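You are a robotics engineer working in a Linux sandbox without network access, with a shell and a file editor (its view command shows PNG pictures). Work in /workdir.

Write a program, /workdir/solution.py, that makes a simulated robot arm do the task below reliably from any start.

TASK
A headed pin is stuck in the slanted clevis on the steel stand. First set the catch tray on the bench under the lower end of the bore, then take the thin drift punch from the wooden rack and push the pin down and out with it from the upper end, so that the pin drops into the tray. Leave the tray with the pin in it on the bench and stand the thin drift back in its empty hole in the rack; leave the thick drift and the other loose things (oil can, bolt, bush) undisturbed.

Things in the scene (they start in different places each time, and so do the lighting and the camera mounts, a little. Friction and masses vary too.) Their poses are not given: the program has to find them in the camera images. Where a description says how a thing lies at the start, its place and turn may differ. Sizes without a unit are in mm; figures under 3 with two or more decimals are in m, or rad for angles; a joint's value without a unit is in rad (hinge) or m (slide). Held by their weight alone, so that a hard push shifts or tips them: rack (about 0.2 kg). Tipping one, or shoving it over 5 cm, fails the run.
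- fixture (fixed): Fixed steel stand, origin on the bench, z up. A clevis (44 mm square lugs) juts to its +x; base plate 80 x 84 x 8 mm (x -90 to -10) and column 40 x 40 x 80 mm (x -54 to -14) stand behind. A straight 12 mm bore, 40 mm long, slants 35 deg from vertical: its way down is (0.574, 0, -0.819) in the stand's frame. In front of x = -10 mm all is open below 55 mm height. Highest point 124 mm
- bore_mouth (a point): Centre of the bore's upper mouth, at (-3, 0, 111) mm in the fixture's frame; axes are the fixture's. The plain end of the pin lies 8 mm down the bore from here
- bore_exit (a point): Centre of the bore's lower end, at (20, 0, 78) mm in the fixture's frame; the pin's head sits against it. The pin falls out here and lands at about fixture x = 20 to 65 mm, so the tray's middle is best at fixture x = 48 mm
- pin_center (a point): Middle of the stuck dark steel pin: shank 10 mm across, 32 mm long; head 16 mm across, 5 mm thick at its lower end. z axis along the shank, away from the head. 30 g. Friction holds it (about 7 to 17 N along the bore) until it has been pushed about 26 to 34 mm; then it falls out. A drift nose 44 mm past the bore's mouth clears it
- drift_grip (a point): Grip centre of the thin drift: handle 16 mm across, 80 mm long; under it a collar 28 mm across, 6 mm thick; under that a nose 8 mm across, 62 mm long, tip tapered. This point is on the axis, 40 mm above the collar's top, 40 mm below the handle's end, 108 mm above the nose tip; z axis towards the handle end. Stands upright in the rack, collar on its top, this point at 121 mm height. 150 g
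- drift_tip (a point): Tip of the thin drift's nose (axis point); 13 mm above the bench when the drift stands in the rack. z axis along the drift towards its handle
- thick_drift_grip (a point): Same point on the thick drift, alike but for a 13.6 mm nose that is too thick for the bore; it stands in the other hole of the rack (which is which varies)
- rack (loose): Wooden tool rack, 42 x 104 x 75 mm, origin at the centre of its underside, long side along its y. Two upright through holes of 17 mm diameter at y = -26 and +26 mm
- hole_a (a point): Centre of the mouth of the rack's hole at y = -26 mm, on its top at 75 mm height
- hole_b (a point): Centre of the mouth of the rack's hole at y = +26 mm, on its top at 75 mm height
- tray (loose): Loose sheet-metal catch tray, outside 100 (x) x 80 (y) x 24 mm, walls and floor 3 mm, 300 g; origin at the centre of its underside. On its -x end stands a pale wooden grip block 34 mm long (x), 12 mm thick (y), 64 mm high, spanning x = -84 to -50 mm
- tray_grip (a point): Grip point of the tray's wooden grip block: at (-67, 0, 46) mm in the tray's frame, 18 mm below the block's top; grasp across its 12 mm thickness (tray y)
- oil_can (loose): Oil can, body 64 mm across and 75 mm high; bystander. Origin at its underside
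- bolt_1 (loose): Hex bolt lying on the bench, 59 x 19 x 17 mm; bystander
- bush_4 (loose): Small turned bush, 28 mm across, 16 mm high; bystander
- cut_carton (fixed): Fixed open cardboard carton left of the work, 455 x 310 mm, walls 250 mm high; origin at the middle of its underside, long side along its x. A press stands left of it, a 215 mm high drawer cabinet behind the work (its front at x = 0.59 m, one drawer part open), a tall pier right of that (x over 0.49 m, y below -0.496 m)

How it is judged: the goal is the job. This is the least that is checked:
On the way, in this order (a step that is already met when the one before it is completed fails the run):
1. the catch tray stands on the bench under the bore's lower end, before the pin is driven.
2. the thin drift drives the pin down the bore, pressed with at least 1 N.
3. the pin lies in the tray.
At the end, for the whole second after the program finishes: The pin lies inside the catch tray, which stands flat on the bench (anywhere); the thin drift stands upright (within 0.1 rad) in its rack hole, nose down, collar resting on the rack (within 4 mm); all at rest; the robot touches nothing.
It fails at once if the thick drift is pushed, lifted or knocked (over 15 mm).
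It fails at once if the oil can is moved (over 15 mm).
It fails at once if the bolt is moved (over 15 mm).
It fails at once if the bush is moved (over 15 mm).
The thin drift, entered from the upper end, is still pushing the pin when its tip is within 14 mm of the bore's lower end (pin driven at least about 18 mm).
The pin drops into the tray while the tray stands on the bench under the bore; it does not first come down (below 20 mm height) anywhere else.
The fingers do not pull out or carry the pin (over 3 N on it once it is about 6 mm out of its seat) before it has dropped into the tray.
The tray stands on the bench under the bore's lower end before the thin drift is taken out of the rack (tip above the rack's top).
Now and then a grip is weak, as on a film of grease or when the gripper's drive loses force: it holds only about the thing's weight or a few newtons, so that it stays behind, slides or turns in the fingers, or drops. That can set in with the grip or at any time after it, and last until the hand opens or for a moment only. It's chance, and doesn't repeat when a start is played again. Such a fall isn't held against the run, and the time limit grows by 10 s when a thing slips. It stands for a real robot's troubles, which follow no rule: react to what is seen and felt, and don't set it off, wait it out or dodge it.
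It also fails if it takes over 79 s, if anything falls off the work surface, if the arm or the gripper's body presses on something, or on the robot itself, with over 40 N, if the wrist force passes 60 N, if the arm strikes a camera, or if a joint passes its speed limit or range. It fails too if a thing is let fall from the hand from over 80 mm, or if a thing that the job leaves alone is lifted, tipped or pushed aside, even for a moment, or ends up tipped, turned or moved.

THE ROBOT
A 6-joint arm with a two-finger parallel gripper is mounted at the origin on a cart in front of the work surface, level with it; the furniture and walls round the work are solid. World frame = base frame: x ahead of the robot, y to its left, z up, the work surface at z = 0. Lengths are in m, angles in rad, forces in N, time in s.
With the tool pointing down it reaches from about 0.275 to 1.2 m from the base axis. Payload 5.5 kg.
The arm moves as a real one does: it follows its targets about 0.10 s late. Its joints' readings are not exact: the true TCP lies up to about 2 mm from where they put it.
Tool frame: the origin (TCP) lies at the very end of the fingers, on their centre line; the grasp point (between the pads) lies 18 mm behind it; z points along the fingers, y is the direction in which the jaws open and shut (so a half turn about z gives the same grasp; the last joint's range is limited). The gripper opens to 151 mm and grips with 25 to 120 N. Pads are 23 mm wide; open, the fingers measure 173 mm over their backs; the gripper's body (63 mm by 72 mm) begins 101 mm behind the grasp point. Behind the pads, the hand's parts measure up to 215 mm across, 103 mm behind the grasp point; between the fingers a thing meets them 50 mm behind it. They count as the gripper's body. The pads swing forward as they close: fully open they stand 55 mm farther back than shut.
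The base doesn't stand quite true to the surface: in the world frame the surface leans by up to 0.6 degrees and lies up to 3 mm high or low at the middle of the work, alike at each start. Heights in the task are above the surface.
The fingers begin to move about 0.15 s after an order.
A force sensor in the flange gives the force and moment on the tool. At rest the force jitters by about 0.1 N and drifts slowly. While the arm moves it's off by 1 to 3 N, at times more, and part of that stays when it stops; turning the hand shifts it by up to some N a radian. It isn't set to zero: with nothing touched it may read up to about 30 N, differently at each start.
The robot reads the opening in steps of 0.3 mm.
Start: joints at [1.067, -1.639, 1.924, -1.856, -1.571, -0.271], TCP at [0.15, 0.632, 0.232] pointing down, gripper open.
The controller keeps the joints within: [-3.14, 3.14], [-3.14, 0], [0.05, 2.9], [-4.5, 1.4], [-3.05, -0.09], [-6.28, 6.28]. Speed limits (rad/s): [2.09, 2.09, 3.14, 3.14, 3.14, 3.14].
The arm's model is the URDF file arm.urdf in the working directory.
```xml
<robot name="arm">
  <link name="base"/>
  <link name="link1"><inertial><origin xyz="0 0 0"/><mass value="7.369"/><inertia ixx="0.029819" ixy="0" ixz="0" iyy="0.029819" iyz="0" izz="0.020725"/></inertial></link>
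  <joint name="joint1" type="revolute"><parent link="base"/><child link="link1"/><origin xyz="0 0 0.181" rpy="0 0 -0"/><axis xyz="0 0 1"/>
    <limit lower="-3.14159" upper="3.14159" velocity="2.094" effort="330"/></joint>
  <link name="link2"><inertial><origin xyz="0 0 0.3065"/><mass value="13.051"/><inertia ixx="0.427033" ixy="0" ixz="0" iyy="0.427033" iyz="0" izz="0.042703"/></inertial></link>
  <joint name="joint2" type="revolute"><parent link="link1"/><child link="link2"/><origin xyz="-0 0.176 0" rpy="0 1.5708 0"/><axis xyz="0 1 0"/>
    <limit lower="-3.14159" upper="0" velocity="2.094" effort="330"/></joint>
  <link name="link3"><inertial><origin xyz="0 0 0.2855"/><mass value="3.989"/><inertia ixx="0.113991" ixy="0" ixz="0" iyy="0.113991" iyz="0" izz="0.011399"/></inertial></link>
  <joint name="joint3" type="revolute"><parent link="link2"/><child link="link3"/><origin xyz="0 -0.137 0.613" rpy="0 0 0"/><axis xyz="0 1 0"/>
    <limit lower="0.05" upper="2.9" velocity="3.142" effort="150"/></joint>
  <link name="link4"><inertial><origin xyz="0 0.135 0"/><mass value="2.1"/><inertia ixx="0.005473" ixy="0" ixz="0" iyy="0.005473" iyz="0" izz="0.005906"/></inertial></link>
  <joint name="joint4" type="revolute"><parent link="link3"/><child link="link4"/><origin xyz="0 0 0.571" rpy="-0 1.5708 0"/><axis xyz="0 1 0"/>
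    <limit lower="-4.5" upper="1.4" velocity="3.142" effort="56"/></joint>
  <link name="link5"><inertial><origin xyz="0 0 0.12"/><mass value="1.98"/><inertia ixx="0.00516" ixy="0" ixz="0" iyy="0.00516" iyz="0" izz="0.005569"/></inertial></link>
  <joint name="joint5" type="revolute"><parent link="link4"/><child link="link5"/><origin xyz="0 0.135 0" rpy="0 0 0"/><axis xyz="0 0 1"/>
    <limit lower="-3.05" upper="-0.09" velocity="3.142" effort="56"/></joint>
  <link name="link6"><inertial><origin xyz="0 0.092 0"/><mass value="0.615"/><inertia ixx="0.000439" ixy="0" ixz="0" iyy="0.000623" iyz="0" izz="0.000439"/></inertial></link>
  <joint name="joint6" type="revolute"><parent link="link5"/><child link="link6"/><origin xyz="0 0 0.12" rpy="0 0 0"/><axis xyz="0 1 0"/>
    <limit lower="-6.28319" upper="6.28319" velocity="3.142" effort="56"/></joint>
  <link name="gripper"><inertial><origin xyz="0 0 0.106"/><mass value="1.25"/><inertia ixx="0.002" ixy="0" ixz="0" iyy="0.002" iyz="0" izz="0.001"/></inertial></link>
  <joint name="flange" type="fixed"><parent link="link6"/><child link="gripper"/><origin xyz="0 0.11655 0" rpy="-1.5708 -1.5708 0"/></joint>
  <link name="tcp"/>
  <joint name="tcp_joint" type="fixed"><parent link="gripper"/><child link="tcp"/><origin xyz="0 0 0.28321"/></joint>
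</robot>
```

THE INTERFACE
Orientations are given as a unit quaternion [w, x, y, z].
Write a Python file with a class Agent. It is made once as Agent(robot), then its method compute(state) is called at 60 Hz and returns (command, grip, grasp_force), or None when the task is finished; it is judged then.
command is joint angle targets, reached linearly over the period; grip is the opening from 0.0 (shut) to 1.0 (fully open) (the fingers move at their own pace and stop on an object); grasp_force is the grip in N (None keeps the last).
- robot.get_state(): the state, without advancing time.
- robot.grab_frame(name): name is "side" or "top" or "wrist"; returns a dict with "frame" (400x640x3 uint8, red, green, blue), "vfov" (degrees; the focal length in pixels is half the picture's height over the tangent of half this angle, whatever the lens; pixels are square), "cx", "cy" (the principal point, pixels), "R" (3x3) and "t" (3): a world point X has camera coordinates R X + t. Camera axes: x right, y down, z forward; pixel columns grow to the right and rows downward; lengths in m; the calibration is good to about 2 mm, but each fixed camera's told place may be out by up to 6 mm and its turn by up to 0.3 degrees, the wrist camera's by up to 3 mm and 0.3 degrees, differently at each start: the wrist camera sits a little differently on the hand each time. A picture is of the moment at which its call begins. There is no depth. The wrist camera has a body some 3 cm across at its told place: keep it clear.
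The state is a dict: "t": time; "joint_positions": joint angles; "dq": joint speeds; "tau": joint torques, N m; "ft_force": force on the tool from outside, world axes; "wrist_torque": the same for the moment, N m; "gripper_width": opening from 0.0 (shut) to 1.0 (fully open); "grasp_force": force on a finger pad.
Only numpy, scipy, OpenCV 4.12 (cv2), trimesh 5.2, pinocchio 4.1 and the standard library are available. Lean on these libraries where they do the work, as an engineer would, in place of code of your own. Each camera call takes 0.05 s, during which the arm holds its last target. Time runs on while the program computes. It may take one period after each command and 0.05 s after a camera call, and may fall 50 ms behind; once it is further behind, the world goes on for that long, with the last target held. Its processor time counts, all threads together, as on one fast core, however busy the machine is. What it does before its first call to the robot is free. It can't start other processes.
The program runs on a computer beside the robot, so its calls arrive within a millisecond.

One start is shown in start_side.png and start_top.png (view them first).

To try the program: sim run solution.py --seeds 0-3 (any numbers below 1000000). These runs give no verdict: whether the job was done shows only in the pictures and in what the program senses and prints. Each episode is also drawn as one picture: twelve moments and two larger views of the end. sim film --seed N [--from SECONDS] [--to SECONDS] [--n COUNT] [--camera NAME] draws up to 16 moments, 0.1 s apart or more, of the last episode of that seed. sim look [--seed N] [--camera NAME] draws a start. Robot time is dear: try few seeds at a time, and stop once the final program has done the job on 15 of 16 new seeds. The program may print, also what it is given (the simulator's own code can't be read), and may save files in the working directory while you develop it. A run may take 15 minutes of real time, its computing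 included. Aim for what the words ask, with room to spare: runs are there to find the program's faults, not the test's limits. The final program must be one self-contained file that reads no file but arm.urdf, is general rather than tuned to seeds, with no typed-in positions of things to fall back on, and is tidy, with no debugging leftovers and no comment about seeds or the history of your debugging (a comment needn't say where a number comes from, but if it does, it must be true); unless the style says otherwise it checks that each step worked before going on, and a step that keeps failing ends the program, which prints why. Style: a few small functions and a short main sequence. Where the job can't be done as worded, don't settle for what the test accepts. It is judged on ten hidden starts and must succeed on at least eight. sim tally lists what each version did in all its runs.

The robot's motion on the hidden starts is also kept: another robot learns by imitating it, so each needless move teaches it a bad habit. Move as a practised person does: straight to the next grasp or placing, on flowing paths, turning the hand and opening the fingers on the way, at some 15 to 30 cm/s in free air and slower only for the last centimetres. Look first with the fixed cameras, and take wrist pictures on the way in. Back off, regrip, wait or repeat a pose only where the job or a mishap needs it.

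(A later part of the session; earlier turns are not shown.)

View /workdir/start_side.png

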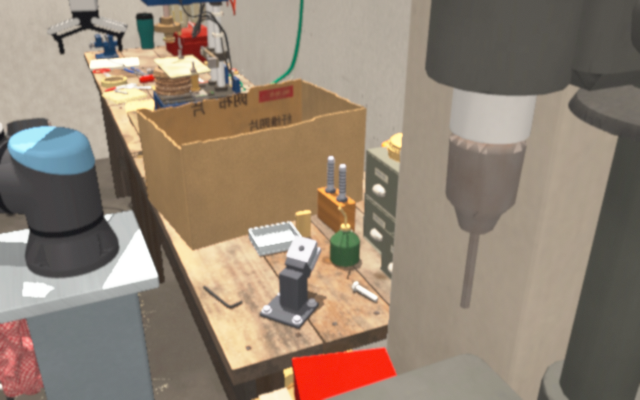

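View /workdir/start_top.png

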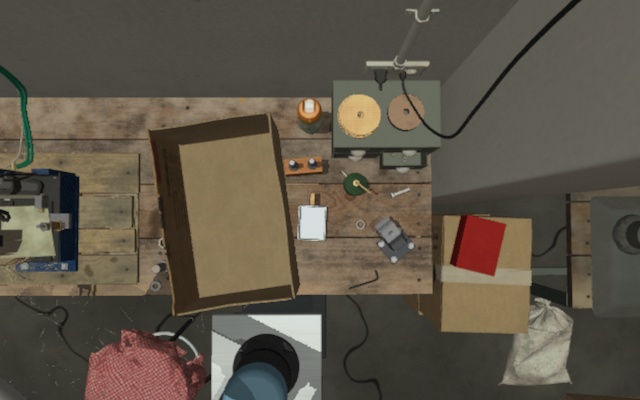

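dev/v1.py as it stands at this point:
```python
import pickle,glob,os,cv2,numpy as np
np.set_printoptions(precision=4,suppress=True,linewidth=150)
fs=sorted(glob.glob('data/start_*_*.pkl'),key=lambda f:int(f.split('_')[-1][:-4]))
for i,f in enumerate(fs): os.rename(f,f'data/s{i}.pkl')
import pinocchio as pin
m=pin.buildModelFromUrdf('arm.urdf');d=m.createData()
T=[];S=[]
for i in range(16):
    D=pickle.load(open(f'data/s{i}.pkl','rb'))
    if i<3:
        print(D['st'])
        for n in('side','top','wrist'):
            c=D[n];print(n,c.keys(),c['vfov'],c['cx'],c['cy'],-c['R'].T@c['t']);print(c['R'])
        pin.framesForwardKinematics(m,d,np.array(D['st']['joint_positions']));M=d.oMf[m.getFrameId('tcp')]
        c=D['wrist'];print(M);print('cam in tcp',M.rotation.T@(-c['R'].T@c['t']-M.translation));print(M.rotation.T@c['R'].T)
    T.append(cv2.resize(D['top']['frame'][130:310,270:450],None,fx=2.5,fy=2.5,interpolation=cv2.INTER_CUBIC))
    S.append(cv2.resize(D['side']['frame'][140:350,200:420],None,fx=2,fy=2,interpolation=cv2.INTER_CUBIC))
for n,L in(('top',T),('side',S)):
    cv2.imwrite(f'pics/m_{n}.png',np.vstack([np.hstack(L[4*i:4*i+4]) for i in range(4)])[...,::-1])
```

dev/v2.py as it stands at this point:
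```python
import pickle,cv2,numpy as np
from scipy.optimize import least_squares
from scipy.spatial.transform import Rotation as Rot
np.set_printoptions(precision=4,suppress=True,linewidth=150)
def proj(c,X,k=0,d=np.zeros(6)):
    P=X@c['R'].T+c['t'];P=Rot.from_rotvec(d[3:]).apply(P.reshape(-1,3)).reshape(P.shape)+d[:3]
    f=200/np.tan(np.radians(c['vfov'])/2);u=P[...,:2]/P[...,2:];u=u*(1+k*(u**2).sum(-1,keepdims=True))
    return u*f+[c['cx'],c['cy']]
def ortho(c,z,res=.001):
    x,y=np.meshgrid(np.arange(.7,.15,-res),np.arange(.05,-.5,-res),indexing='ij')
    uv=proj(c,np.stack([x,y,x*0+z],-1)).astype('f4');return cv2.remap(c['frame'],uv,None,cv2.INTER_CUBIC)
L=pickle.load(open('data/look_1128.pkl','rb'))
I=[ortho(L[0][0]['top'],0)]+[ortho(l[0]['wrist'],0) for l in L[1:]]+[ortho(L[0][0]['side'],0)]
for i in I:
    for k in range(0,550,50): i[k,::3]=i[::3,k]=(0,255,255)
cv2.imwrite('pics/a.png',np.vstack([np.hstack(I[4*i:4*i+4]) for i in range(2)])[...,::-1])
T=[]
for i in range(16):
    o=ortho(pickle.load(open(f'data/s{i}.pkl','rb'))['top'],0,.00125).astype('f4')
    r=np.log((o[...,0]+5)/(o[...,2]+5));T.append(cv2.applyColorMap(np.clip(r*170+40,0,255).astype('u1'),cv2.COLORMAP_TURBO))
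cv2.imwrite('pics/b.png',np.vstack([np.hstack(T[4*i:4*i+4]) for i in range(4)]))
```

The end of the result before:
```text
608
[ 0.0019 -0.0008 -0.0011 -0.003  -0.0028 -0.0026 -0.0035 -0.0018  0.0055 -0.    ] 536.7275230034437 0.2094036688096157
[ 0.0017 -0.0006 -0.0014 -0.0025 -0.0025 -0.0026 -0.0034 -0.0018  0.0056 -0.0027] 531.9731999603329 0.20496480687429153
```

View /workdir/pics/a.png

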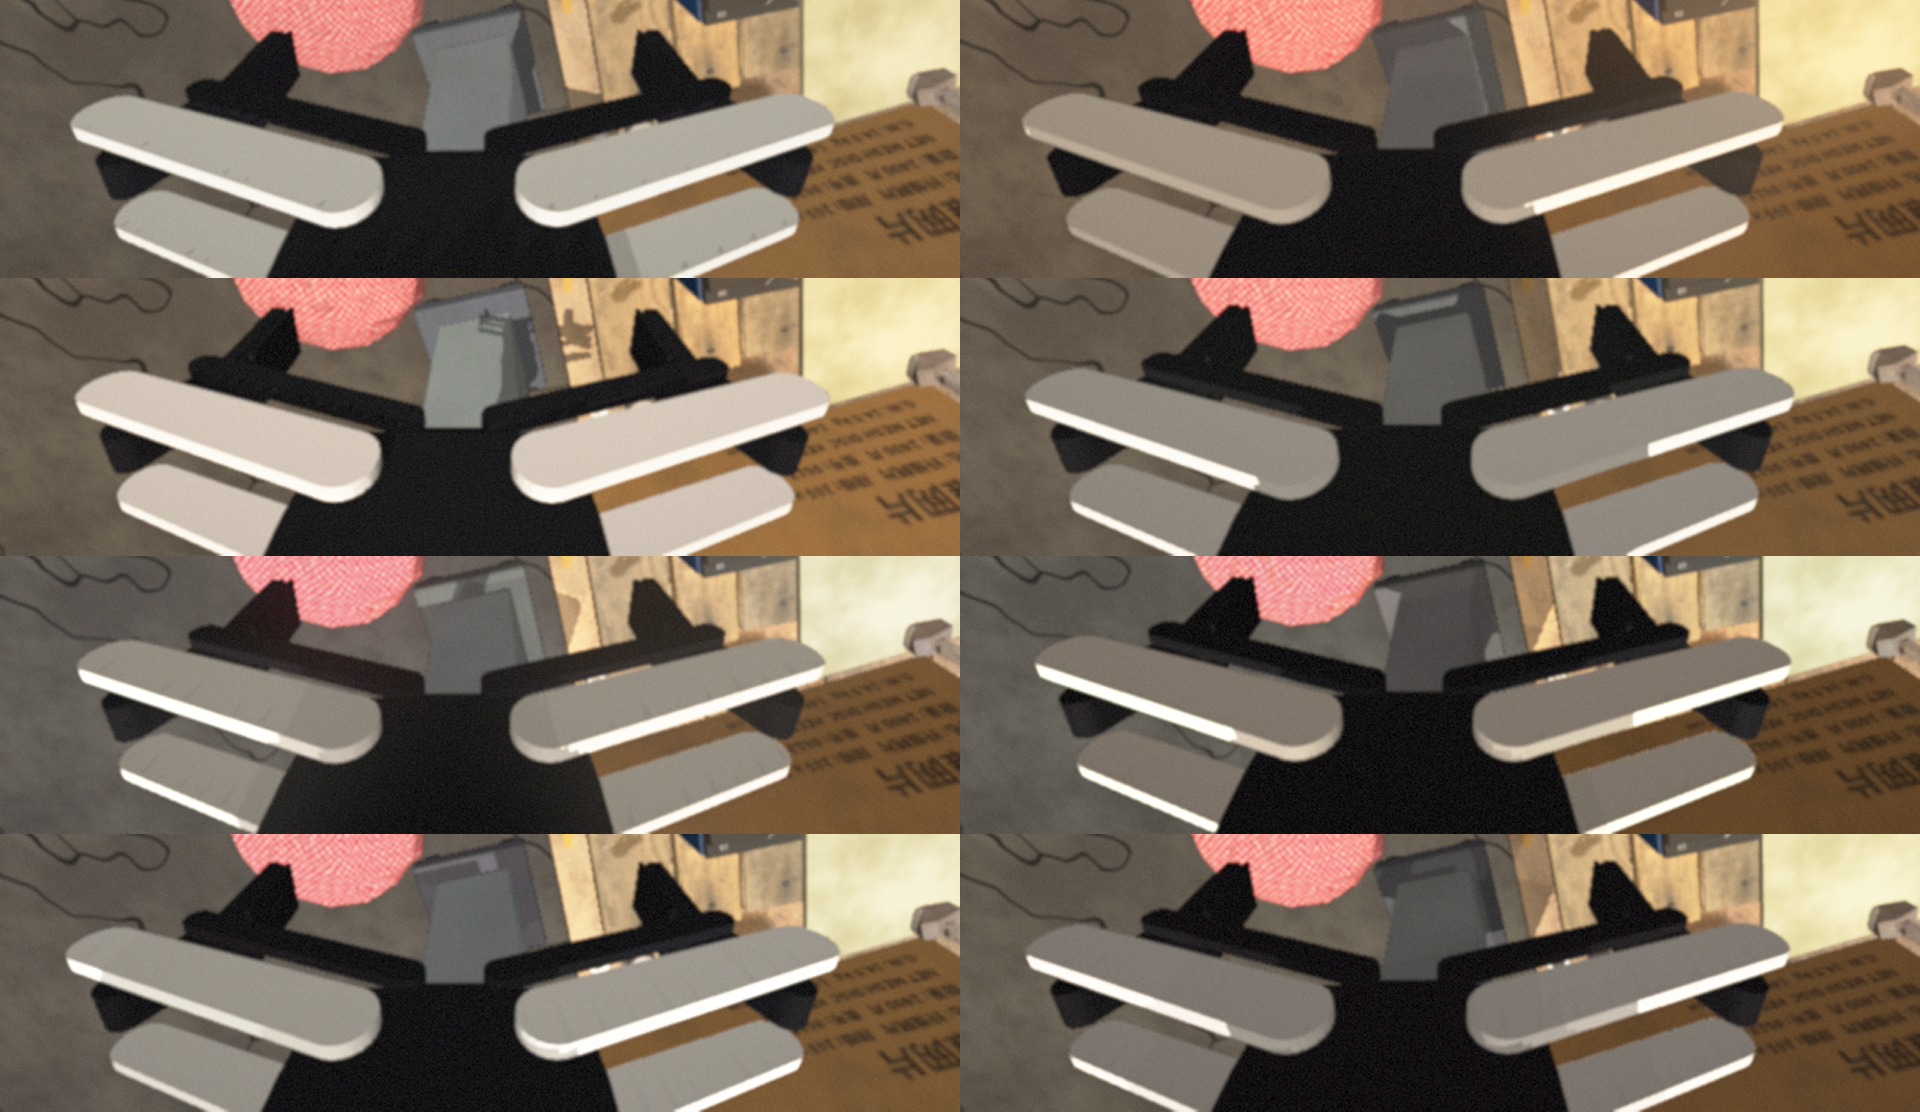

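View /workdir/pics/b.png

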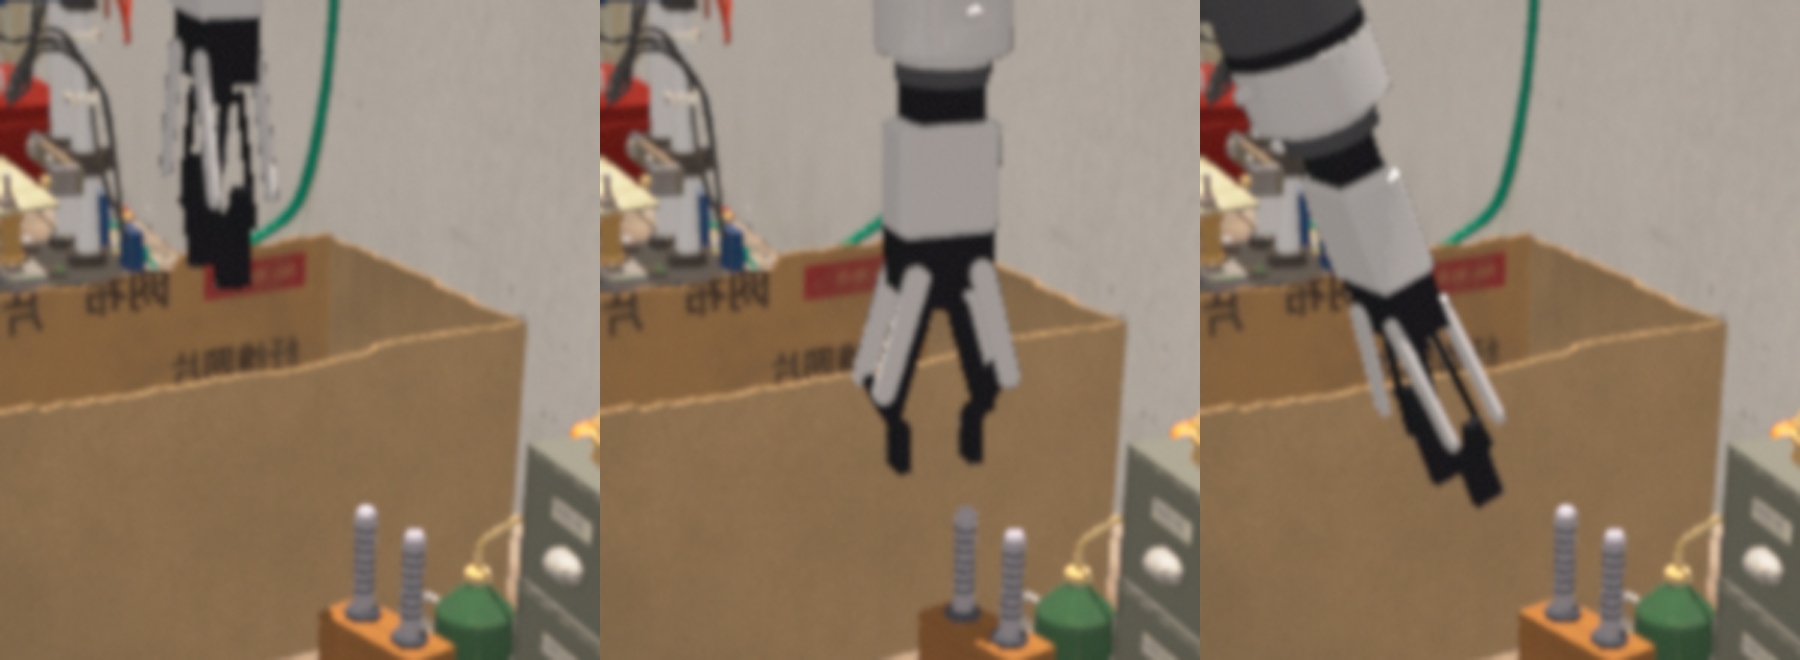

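```bash
cd /workdir; cat > dev/vis.py <<'E'
import cv2
import numpy as np
import pinocchio as pin
from scipy.ndimage import map_coordinates
from scipy.spatial.transform import Rotation

cv2.setNumThreads(1)
MM = 1e-3
inv = np.linalg.inv


# ---------------------------------------------------------------- geometry

def frame(x=0., y=0., z=0., yaw=0., pitch=0.):
    T = np.eye(4)
    T[:3, :3] = pin.rpy.rpyToMatrix(0., pitch, yaw)
    T[:3, 3] = x, y, z
    return T


def apply(T, points):
    return points @ T[:3, :3].T + T[:3, 3]


def heading(T):
    return np.arctan2(T[1, 0], T[0, 0])


def raised(T, dz):
    return frame(z=dz) @ T


def box(x0, x1, y0, y1, z0, z1):
    return MM * np.array([(x, y, z) for x in (x0, x1) for y in (y0, y1) for z in (z0, z1)])


def rod(*rings):
    """Corner points of a turned part, from (radius, z) pairs."""
    angles = np.arange(20) * np.pi / 10
    return MM * np.array([(r * np.cos(a), r * np.sin(a), z) for r, z in rings for a in angles])


MOUTH = frame(-3 * MM, 0, 111 * MM, pitch=np.radians(-35))   # in the stand; z points out of the bore
STAND = [box(-90, -10, -42, 42, 0, 8), box(-54, -14, -20, 20, 8, 88),
         apply(MOUTH, box(-22, 22, -22, 22, -40, 0))]
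TRAY = [box(-50, 50, -40, 40, 0, 24), box(-84, -50, -6, 6, 0, 64)]
RACK = [box(-21, 21, -52, 52, 0, 75)]
DRIFT = [rod((8, 68), (8, 146), (6, 148)), rod((14, 62), (14, 68)), rod((2.5, 0), (4, 5), (4, 62))]


# ---------------------------------------------------------------- vision

class View:
    """A picture with its camera model, as two channels: warmth (log red/blue) and log brightness."""

    def __init__(self, shot):
        self.rgb = shot["frame"].astype(np.float32) + 5
        self.focal = 200 / np.tan(np.radians(shot["vfov"]) / 2)
        self.centre = np.array([shot["cx"], shot["cy"]])
        self.T = np.eye(4)
        self.T[:3, :3], self.T[:3, 3] = shot["R"], shot["t"]
        self.hidden = []

    def project(self, points):
        p = apply(self.T, points)
        return self.focal * p[..., :2] / np.maximum(p[..., 2:], 0.01) + self.centre

    def sample(self, uv):
        r, g, b = cv2.split(cv2.remap(self.rgb, uv.astype(np.float32), None, cv2.INTER_LINEAR,
                                      borderMode=cv2.BORDER_REPLICATE))
        return np.log(r / b), np.log(r + g + b), np.log(g / r)

    def plan(self, z):
        """The work area's channels on the GRID, rectified for height z."""
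        return self.sample(self.project(GRID + [0, 0, z]))


CELL = 2.5 * MM
GRID = np.stack(np.meshgrid(np.arange(0.15, 0.72, CELL), np.arange(-0.54, 0.03, CELL), [0.],
                            indexing="ij"), -1)[:, :, 0]


def footprint(parts, T, corner=GRID[0, 0], shape=GRID.shape[:2]):
    mask = np.zeros(shape, np.float32)
    for part in parts:
        cells = (apply(T, part) - corner)[:, 1::-1] / CELL
        cv2.fillConvexPoly(mask, cv2.convexHull(np.int32(cells * 16)), 1, shift=4)
    return mask


def search(image, parts, span=np.pi, holes=()):
    """Place and turn at which the parts' footprint best matches a rectified image, and the match."""
    low, high = np.vstack(parts).min(0), np.vstack(parts).max(0)
    middle = frame(*-(low + high)[:2] / 2)
    n = int(np.hypot(*(high - low)[:2]) / 2 / CELL) + 3
    best = None, -1
    for yaw in np.arange(0, span, np.radians(10)):
        T = frame(yaw=yaw) @ middle
        template = footprint(parts, T, -n * CELL, (2 * n + 1,) * 2)
        _, score, _, (j, i) = cv2.minMaxLoc(cv2.matchTemplate(image, template, cv2.TM_CCOEFF_NORMED))
        if score > best[1]:
            best = frame(*GRID[i + n, j + n]) @ T, score
    return best


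def covers(corners, uv, margin):
    """Which of the pixels uv lie within a margin of the corners' convex hull."""
    hull = cv2.convexHull(corners.astype(np.float32))[:, 0]
    side = np.roll(hull, -1, 0) - hull
    out = side[:, ::-1] * [1, -1] / (np.hypot(*side.T)[:, None] + 1e-9)
    return (uv @ out.T - (hull * out).sum(1)).max(1) < margin


def outline(view, parts, T, others=()):
    """Points on the visible silhouette of convex parts (own frame), with outward image normals."""
    shapes = [view.project(apply(T, part)) for part in parts]
    screens = [view.project(part) for part in (*others, *view.hidden)]
    points, normals = [], []
    for part, shape in zip(parts, shapes):
        ring = cv2.convexHull(shape.astype(np.float32), returnPoints=False)[:, 0]
        ring = np.append(ring, ring[0])
        sides = np.diff(shape[ring], axis=0)
        arc = np.append(0, np.cumsum(np.hypot(*sides.T)))
        at = np.arange(1, arc[-1], 2.)
        k = np.searchsorted(arc, at) - 1
        length = np.diff(arc)[k, None]
        p = part[ring[k]] + (part[ring[k + 1]] - part[ring[k]]) * (at - arc[k])[:, None] / length
        uv = view.project(apply(T, p))
        free = ((uv > 4) & (uv < [635, 395])).all(1)
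        for screen in shapes + screens:
            if screen is not shape:
                free &= ~covers(screen, uv, 1.)
        points.append(p[free])
        normals.append((sides[k, ::-1] * [1, -1] / length)[free])
    return np.vstack(points), np.vstack(normals)


def fit(view, parts, T, spread, reach, warmer=0, others=()):
    """Slide a model's outline onto the picture's edges; returns its pose and the share of edges met.

    spread: prior deviation of the pose in its own axes (mm, degrees); reach: search range in pixels;
    warmer: +1 or -1 if the thing is warmer or cooler in colour than its background, 0 for any edge.
    """
    scale = np.array(spread) * np.repeat([MM, np.pi / 180], 3)
    x, start, share = np.zeros(6), T, 0.
    for r in np.geomspace(reach, 1.5, 4):
        points, normals = outline(view, parts, T, others)
        if len(points) < 8:
            return start, 0.
        uv = view.project(apply(T, points))
        steps = np.arange(-np.ceil(r) - 1, np.ceil(r) + 1.1, 0.5)
        warmth, light, _ = view.sample(uv[:, None] + normals[:, None] * steps[:, None])
        slope = [c[:, :-4] - c[:, 4:] for c in (warmth, light)]
        edge = np.maximum(warmer * slope[0], 0) if warmer else np.hypot(2 * slope[0], slope[1])
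        steps = steps[2:-2]
        peak = steps[np.argmax(edge * np.exp(-0.3 * (steps / r) ** 2), 1)]
        near = edge ** 4 * (abs(steps - peak[:, None]) <= 1) + 1e-12
        gap = near @ steps / near.sum(1)
        strength = np.clip(edge.max(1) / 0.15 - 0.3, 0, 1)
        J = np.stack([((view.project(apply(T @ pin.exp6(1e-3 * d).homogeneous, points)) - uv)
                       * normals).sum(1) * 1e3 for d in np.diag(scale)], 1)
        dx = np.zeros(6)
        for tolerance in np.geomspace(r, r / 3, 5):
            w = strength / (1 + ((gap - J @ dx) / tolerance) ** 2) ** 2
            dx = np.linalg.solve(J.T * w @ J + np.eye(6), J.T * w @ gap - x)
        x += dx
        T = start @ pin.exp6(x * scale).homogeneous
        share = np.mean(strength * (abs(gap - J @ dx) < 1.2))
    return T, share


def survey(top):
    """Poses of rack, tray and stand from the top picture."""
    warmth = top.plan(0.)[0]
    wood = np.median(warmth[60:160, 60:170])
    rack, s1 = search(np.clip(top.plan(75 * MM)[0] - wood, 0.2, 0.5), RACK)
    warmth, light, _ = top.plan(24 * MM)
    grey = np.clip((wood - warmth) / 0.2 - 0.7, 0, 1)
    tray, s2 = search(grey * np.exp(light), TRAY[:1])
    tray, f2 = fit(top, TRAY[:1], tray, (5, 5, 0, 0, 0, 8), 3, -1)
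    block = MM * np.array([[(x, 0, 64) for x in range(-80, -55, 4)]])
    tray = max((tray, tray @ frame(yaw=np.pi)), key=lambda T: top.sample(top.project(apply(T, block)))[1].mean())
    grey = np.clip((wood - top.plan(50 * MM)[0]) / 0.2 - 0.7, 0, 1) * (1 - footprint(TRAY, tray))
    stand, s3 = search(grey, STAND, 2 * np.pi)
    stand, f3 = fit(top, STAND, stand, (8, 8, 0, 0, 0, 10), 5, -1)
    rack, f1 = fit(top, RACK, rack, (5, 5, 0, 0, 0, 8), 3, 1)
    print(np.round([s1,s2,s3,f1,f2,f3],2))
    return rack, tray, stand
E
cat > dev/t1.py <<'E'
import sys,pickle,time;sys.path.insert(0,'dev')
from vis import *
np.set_printoptions(precision=4,suppress=True,linewidth=150)
def draw(v,items,box,s):
    x0,y0,x1,y1=box
    im=cv2.resize(np.clip(v.rgb-5,0,255).astype('u1')[y0:y1,x0:x1],None,fx=s,fy=s,interpolation=cv2.INTER_CUBIC)
    for parts,T in items:
        p,n=outline(v,parts,T)
        for u in (v.project(apply(T,p))-[x0,y0]+.5)*s-.5: cv2.circle(im,tuple(np.int32(np.round(u))),1,(255,0,255),-1)
    return im[...,::-1]
if __name__=='__main__':
  I=[]
  for i in range(16):
    D=pickle.load(open(f'data/s{i}.pkl','rb'));v=View(D['top']);t=time.process_time()
    r,tr,st=survey(v);print(i,round(time.process_time()-t,2),[np.r_[T[:2,3],np.degrees(heading(T))] for T in(r,tr,st)])
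    I.append(draw(v,[(RACK,r),(TRAY,tr),(STAND,st)],(280,130,450,290),3))
  cv2.imwrite('pics/a.png',np.vstack([np.hstack(I[4*i:4*i+4]) for i in range(4)]))
E
python3 dev/t1.py
```

View /workdir/pics/a.png

```text
[0.73 0.94 1.   1.   1.   0.  ]
0 0.44 [array([  0.5407,  -0.1979, 159.3028]), array([  0.4067,  -0.1726, 169.7455]), array([ 0.326, -0.06 ,  0.   ])]
[0.74 1.   1.   1.   0.2  0.08]
1 0.17 [array([  0.5269,  -0.1397, 172.6505]), array([ 0.288 , -0.1227,  7.0831]), array([ 0.3366, -0.0962, -3.2648])]
[0.75 1.   1.   1.   0.   0.  ]
2 0.15 [array([ 0.541 , -0.1382, 11.463 ]), array([  0.2925,  -0.15  , 180.    ]), array([ 0.3435, -0.0525,  0.    ])]
[0.72 1.   1.   1.   0.04 0.  ]
3 0.11 [array([ 0.5095, -0.1763, 16.3209]), array([   0.4564,   -0.0488, -137.5   ]), array([ 0.3275, -0.0445, 30.    ])]
[0.71 1.   1.   1.   0.01 0.01]
4 0.15 [array([ 0.5332, -0.1383, -4.2837]), array([  0.2816,  -0.0975, 177.5787]), array([ 0.4386, -0.0489, -3.8002])]
[0.72 1.   0.87 1.   0.   0.97]
5 0.13 [array([ 0.5467, -0.1149, 14.1573]), array([  0.29  ,  -0.1575, 180.    ]), array([ 0.3933, -0.3621, 35.5294])]
[0.75 1.   1.   1.   0.   0.01]
6 0.14 [array([ 0.5253, -0.163 ,  9.5182]), array([  0.2875,  -0.1825, 180.    ]), array([ 0.4132, -0.0783, -2.325 ])]
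[0.74 1.   0.87 0.98 0.02 0.96]
7 0.14 [array([ 0.526 , -0.2004, -1.1353]), array([   0.5256,   -0.0799, -170.2609]), array([ 0.3703, -0.3352, 62.1275])]
[0.74 1.   1.   0.99 0.06 0.08]
8 0.14 [array([  0.5291,  -0.1687, 171.7494]), array([   0.2887,   -0.09  , -177.3944]), array([ 0.3249, -0.0775,  3.2462])]
[0.72 1.   1.   1.   0.   0.02]
9 0.12 [array([ 0.5534, -0.1535, 12.7222]), array([ 0.4575, -0.0425,  0.0243]), array([ 0.3337, -0.0625,  2.5621])]
[0.72 1.   0.88 1.   0.   0.97]
10 0.16 [array([ 0.5047, -0.1599, 15.9844]), array([ 0.44  , -0.0501,  9.9782]), array([ 0.3679, -0.3435, 55.465 ])]
[0.73 1.   1.   1.   0.   0.03]
11 0.12 [array([ 0.5186, -0.1293, 21.1917]), array([ 0.285 , -0.1   , -0.0231]), array([ 0.4333, -0.0679,  3.541 ])]
[0.73 1.   0.87 1.   0.   0.97]
12 0.16 [array([  0.5481,  -0.1554, 172.5473]), array([  0.4775,  -0.0475, -59.9789]), array([ 0.3752, -0.378 , 29.2085])]
[0.72 1.   1.   0.99 0.   0.  ]
13 0.15 [array([ 0.5529, -0.1208,  1.973 ]), array([   0.3025,   -0.0875, -179.9942]), array([ 0.331 , -0.0725,  0.    ])]
[0.73 1.   1.   1.   0.   0.  ]
14 0.12 [array([ 0.4935, -0.1659,  1.4643]), array([  0.2775,  -0.06  , 180.    ]), array([ 0.3506, -0.048 ,  9.9618])]
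[0.74 1.   1.   1.   0.   0.  ]
15 0.11 [array([ 0.5197, -0.1776,  8.098 ]), array([   0.4226,   -0.0478, -149.8475]), array([ 0.321 , -0.0525,  0.    ])]
```

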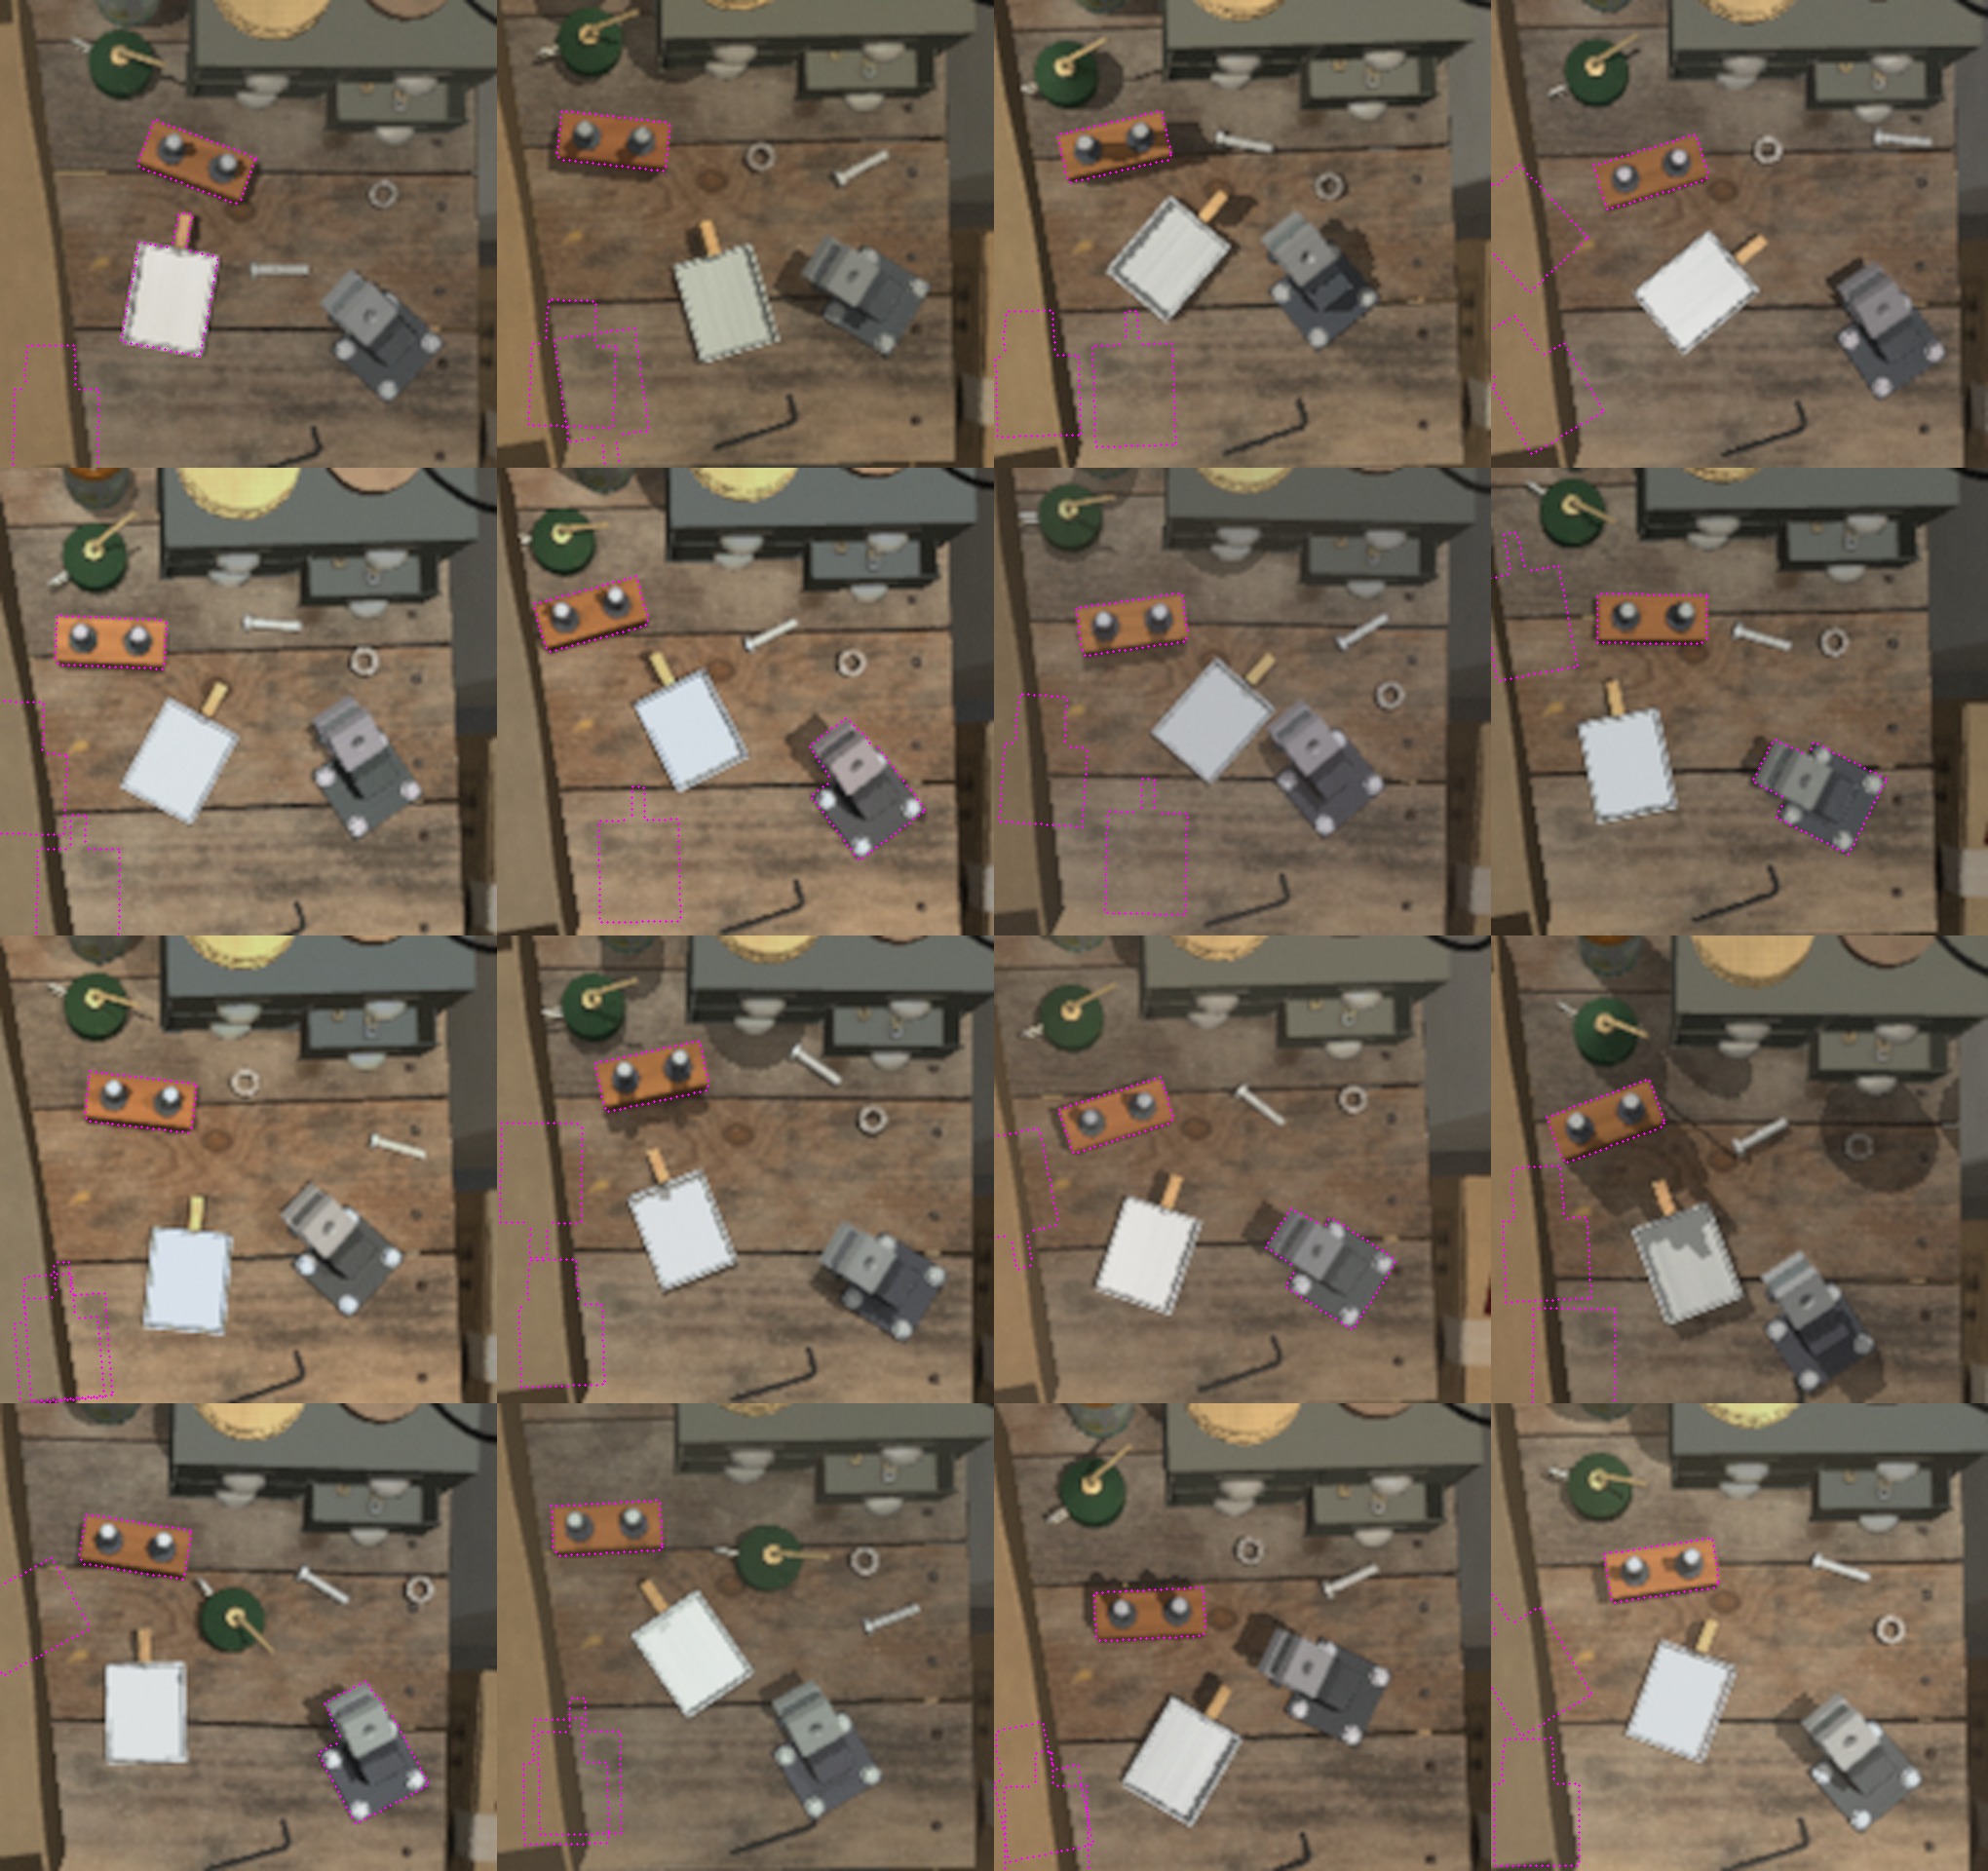

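```bash
cd /workdir; python3 - <<'E'
s=open('dev/vis.py').read()
s=s.replace('''        template = footprint(parts, T, -n * CELL, (2 * n + 1,) * 2)
        _, score, _, (j, i) = cv2.minMaxLoc(cv2.matchTemplate(image, template, cv2.TM_CCOEFF_NORMED))
''','''        inside = footprint(parts, T, -n * CELL, (2 * n + 1,) * 2)
        around = cv2.dilate(inside, np.ones((7, 7))) - inside
        template = inside / inside.sum() - around / around.sum()
        _, score, _, (j, i) = cv2.minMaxLoc(cv2.matchTemplate(image, template, cv2.TM_CCORR))
''').replace(", holes=()","").replace("/ 2 / CELL) + 3","/ 2 / CELL) + 4")
s=s.replace("grey * np.exp(light), TRAY","grey * np.exp(light) / 765, TRAY").replace("np.clip(top.plan(75 * MM)[0] - wood, 0.2, 0.5)","np.clip((top.plan(75 * MM)[0] - wood) / 0.3 - 0.7, 0, 1)")
open('dev/vis.py','w').write(s)
E
python3 dev/t1.py
```

View /workdir/pics/a.png

```text
[0.54 0.47 0.7  1.   1.   0.97]
0 0.3 [array([  0.5407,  -0.1979, 159.3028]), array([  0.4067,  -0.1726, 169.7455]), array([ 0.394 , -0.3537, 47.1223])]
[0.57 0.49 0.76 1.   1.   0.97]
1 0.11 [array([  0.5269,  -0.1397, 172.6505]), array([   0.3661,   -0.2473, -165.0021]), array([ 0.3928, -0.3559, 57.1078])]
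[0.57 0.52 0.7  1.   0.95 0.97]
2 0.11 [array([ 0.541 , -0.1382, 11.463 ]), array([  0.4278,  -0.1876, 138.9827]), array([ 0.4271, -0.3159, 37.1903])]
[0.51 0.62 0.69 1.   1.   0.98]
3 0.12 [array([ 0.5095, -0.1763, 16.3209]), array([  0.3901,  -0.2209, 129.2263]), array([ 0.3757, -0.3903, 33.6331])]
[0.51 0.79 0.71 1.   1.   0.98]
4 0.11 [array([  0.5332,  -0.1383, 175.5357]), array([  0.4158,  -0.2017, 149.6694]), array([ 0.4299, -0.3618, 31.8029])]
[0.54 0.75 0.74 1.   1.   0.97]
5 0.11 [array([ 0.5467, -0.1149, 14.1573]), array([   0.43  ,   -0.2127, -154.5705]), array([ 0.3933, -0.3621, 35.5294])]
[0.52 0.54 0.57 1.   1.   0.96]
6 0.11 [array([ 0.5253, -0.163 ,  9.5182]), array([  0.4322,  -0.2467, 140.4237]), array([ 0.4104, -0.3346, 41.2295])]
[0.55 0.72 0.74 0.98 1.   0.96]
7 0.11 [array([ 0.526 , -0.2004, -1.1353]), array([   0.3835,   -0.176 , -169.9332]), array([ 0.3703, -0.3352, 62.1275])]
[0.54 0.77 0.81 0.99 1.   0.99]
8 0.11 [array([  0.5291,  -0.1687, 171.7494]), array([  0.3512,  -0.2115, 172.8836]), array([ 0.4013, -0.3385, 45.5271])]
[0.54 0.75 0.78 1.   1.   0.97]
9 0.1 [array([ 0.5534, -0.1535, 12.7222]), array([   0.4016,   -0.1855, -158.3913]), array([ 0.3727, -0.3565, 58.5721])]
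[0.45 0.68 0.75 1.   1.   0.97]
10 0.11 [array([ 0.5047, -0.1599, 15.9844]), array([  0.3647,  -0.1884, 159.1908]), array([ 0.3679, -0.3435, 55.465 ])]
[0.54 0.45 0.76 1.   1.   0.96]
11 0.1 [array([ 0.5186, -0.1293, 21.1917]), array([   0.3813,   -0.2107, -159.2381]), array([ 0.352 , -0.3149, 33.3255])]
[0.55 0.71 0.72 1.   1.   0.97]
12 0.1 [array([  0.5481,  -0.1554, 172.5473]), array([   0.3831,   -0.1699, -177.5327]), array([ 0.3752, -0.378 , 29.2085])]
[0.51 0.55 0.61 0.99 1.   0.96]
13 0.1 [array([ 0.5529, -0.1208,  1.973 ]), array([   0.4283,   -0.2017, -147.5567]), array([ 0.3589, -0.3104, 28.8994])]
[0.51 0.64 0.71 1.   1.   0.96]
14 0.11 [array([ 0.4935, -0.1659,  1.4643]), array([  0.35  ,  -0.1949, 148.1018]), array([ 0.4377, -0.3078, 62.1508])]
[0.48 0.75 0.65 1.   1.   0.97]
15 0.1 [array([ 0.5197, -0.1776,  8.098 ]), array([  0.3929,  -0.1968, 159.0443]), array([ 0.3574, -0.3472, 39.1308])]
```

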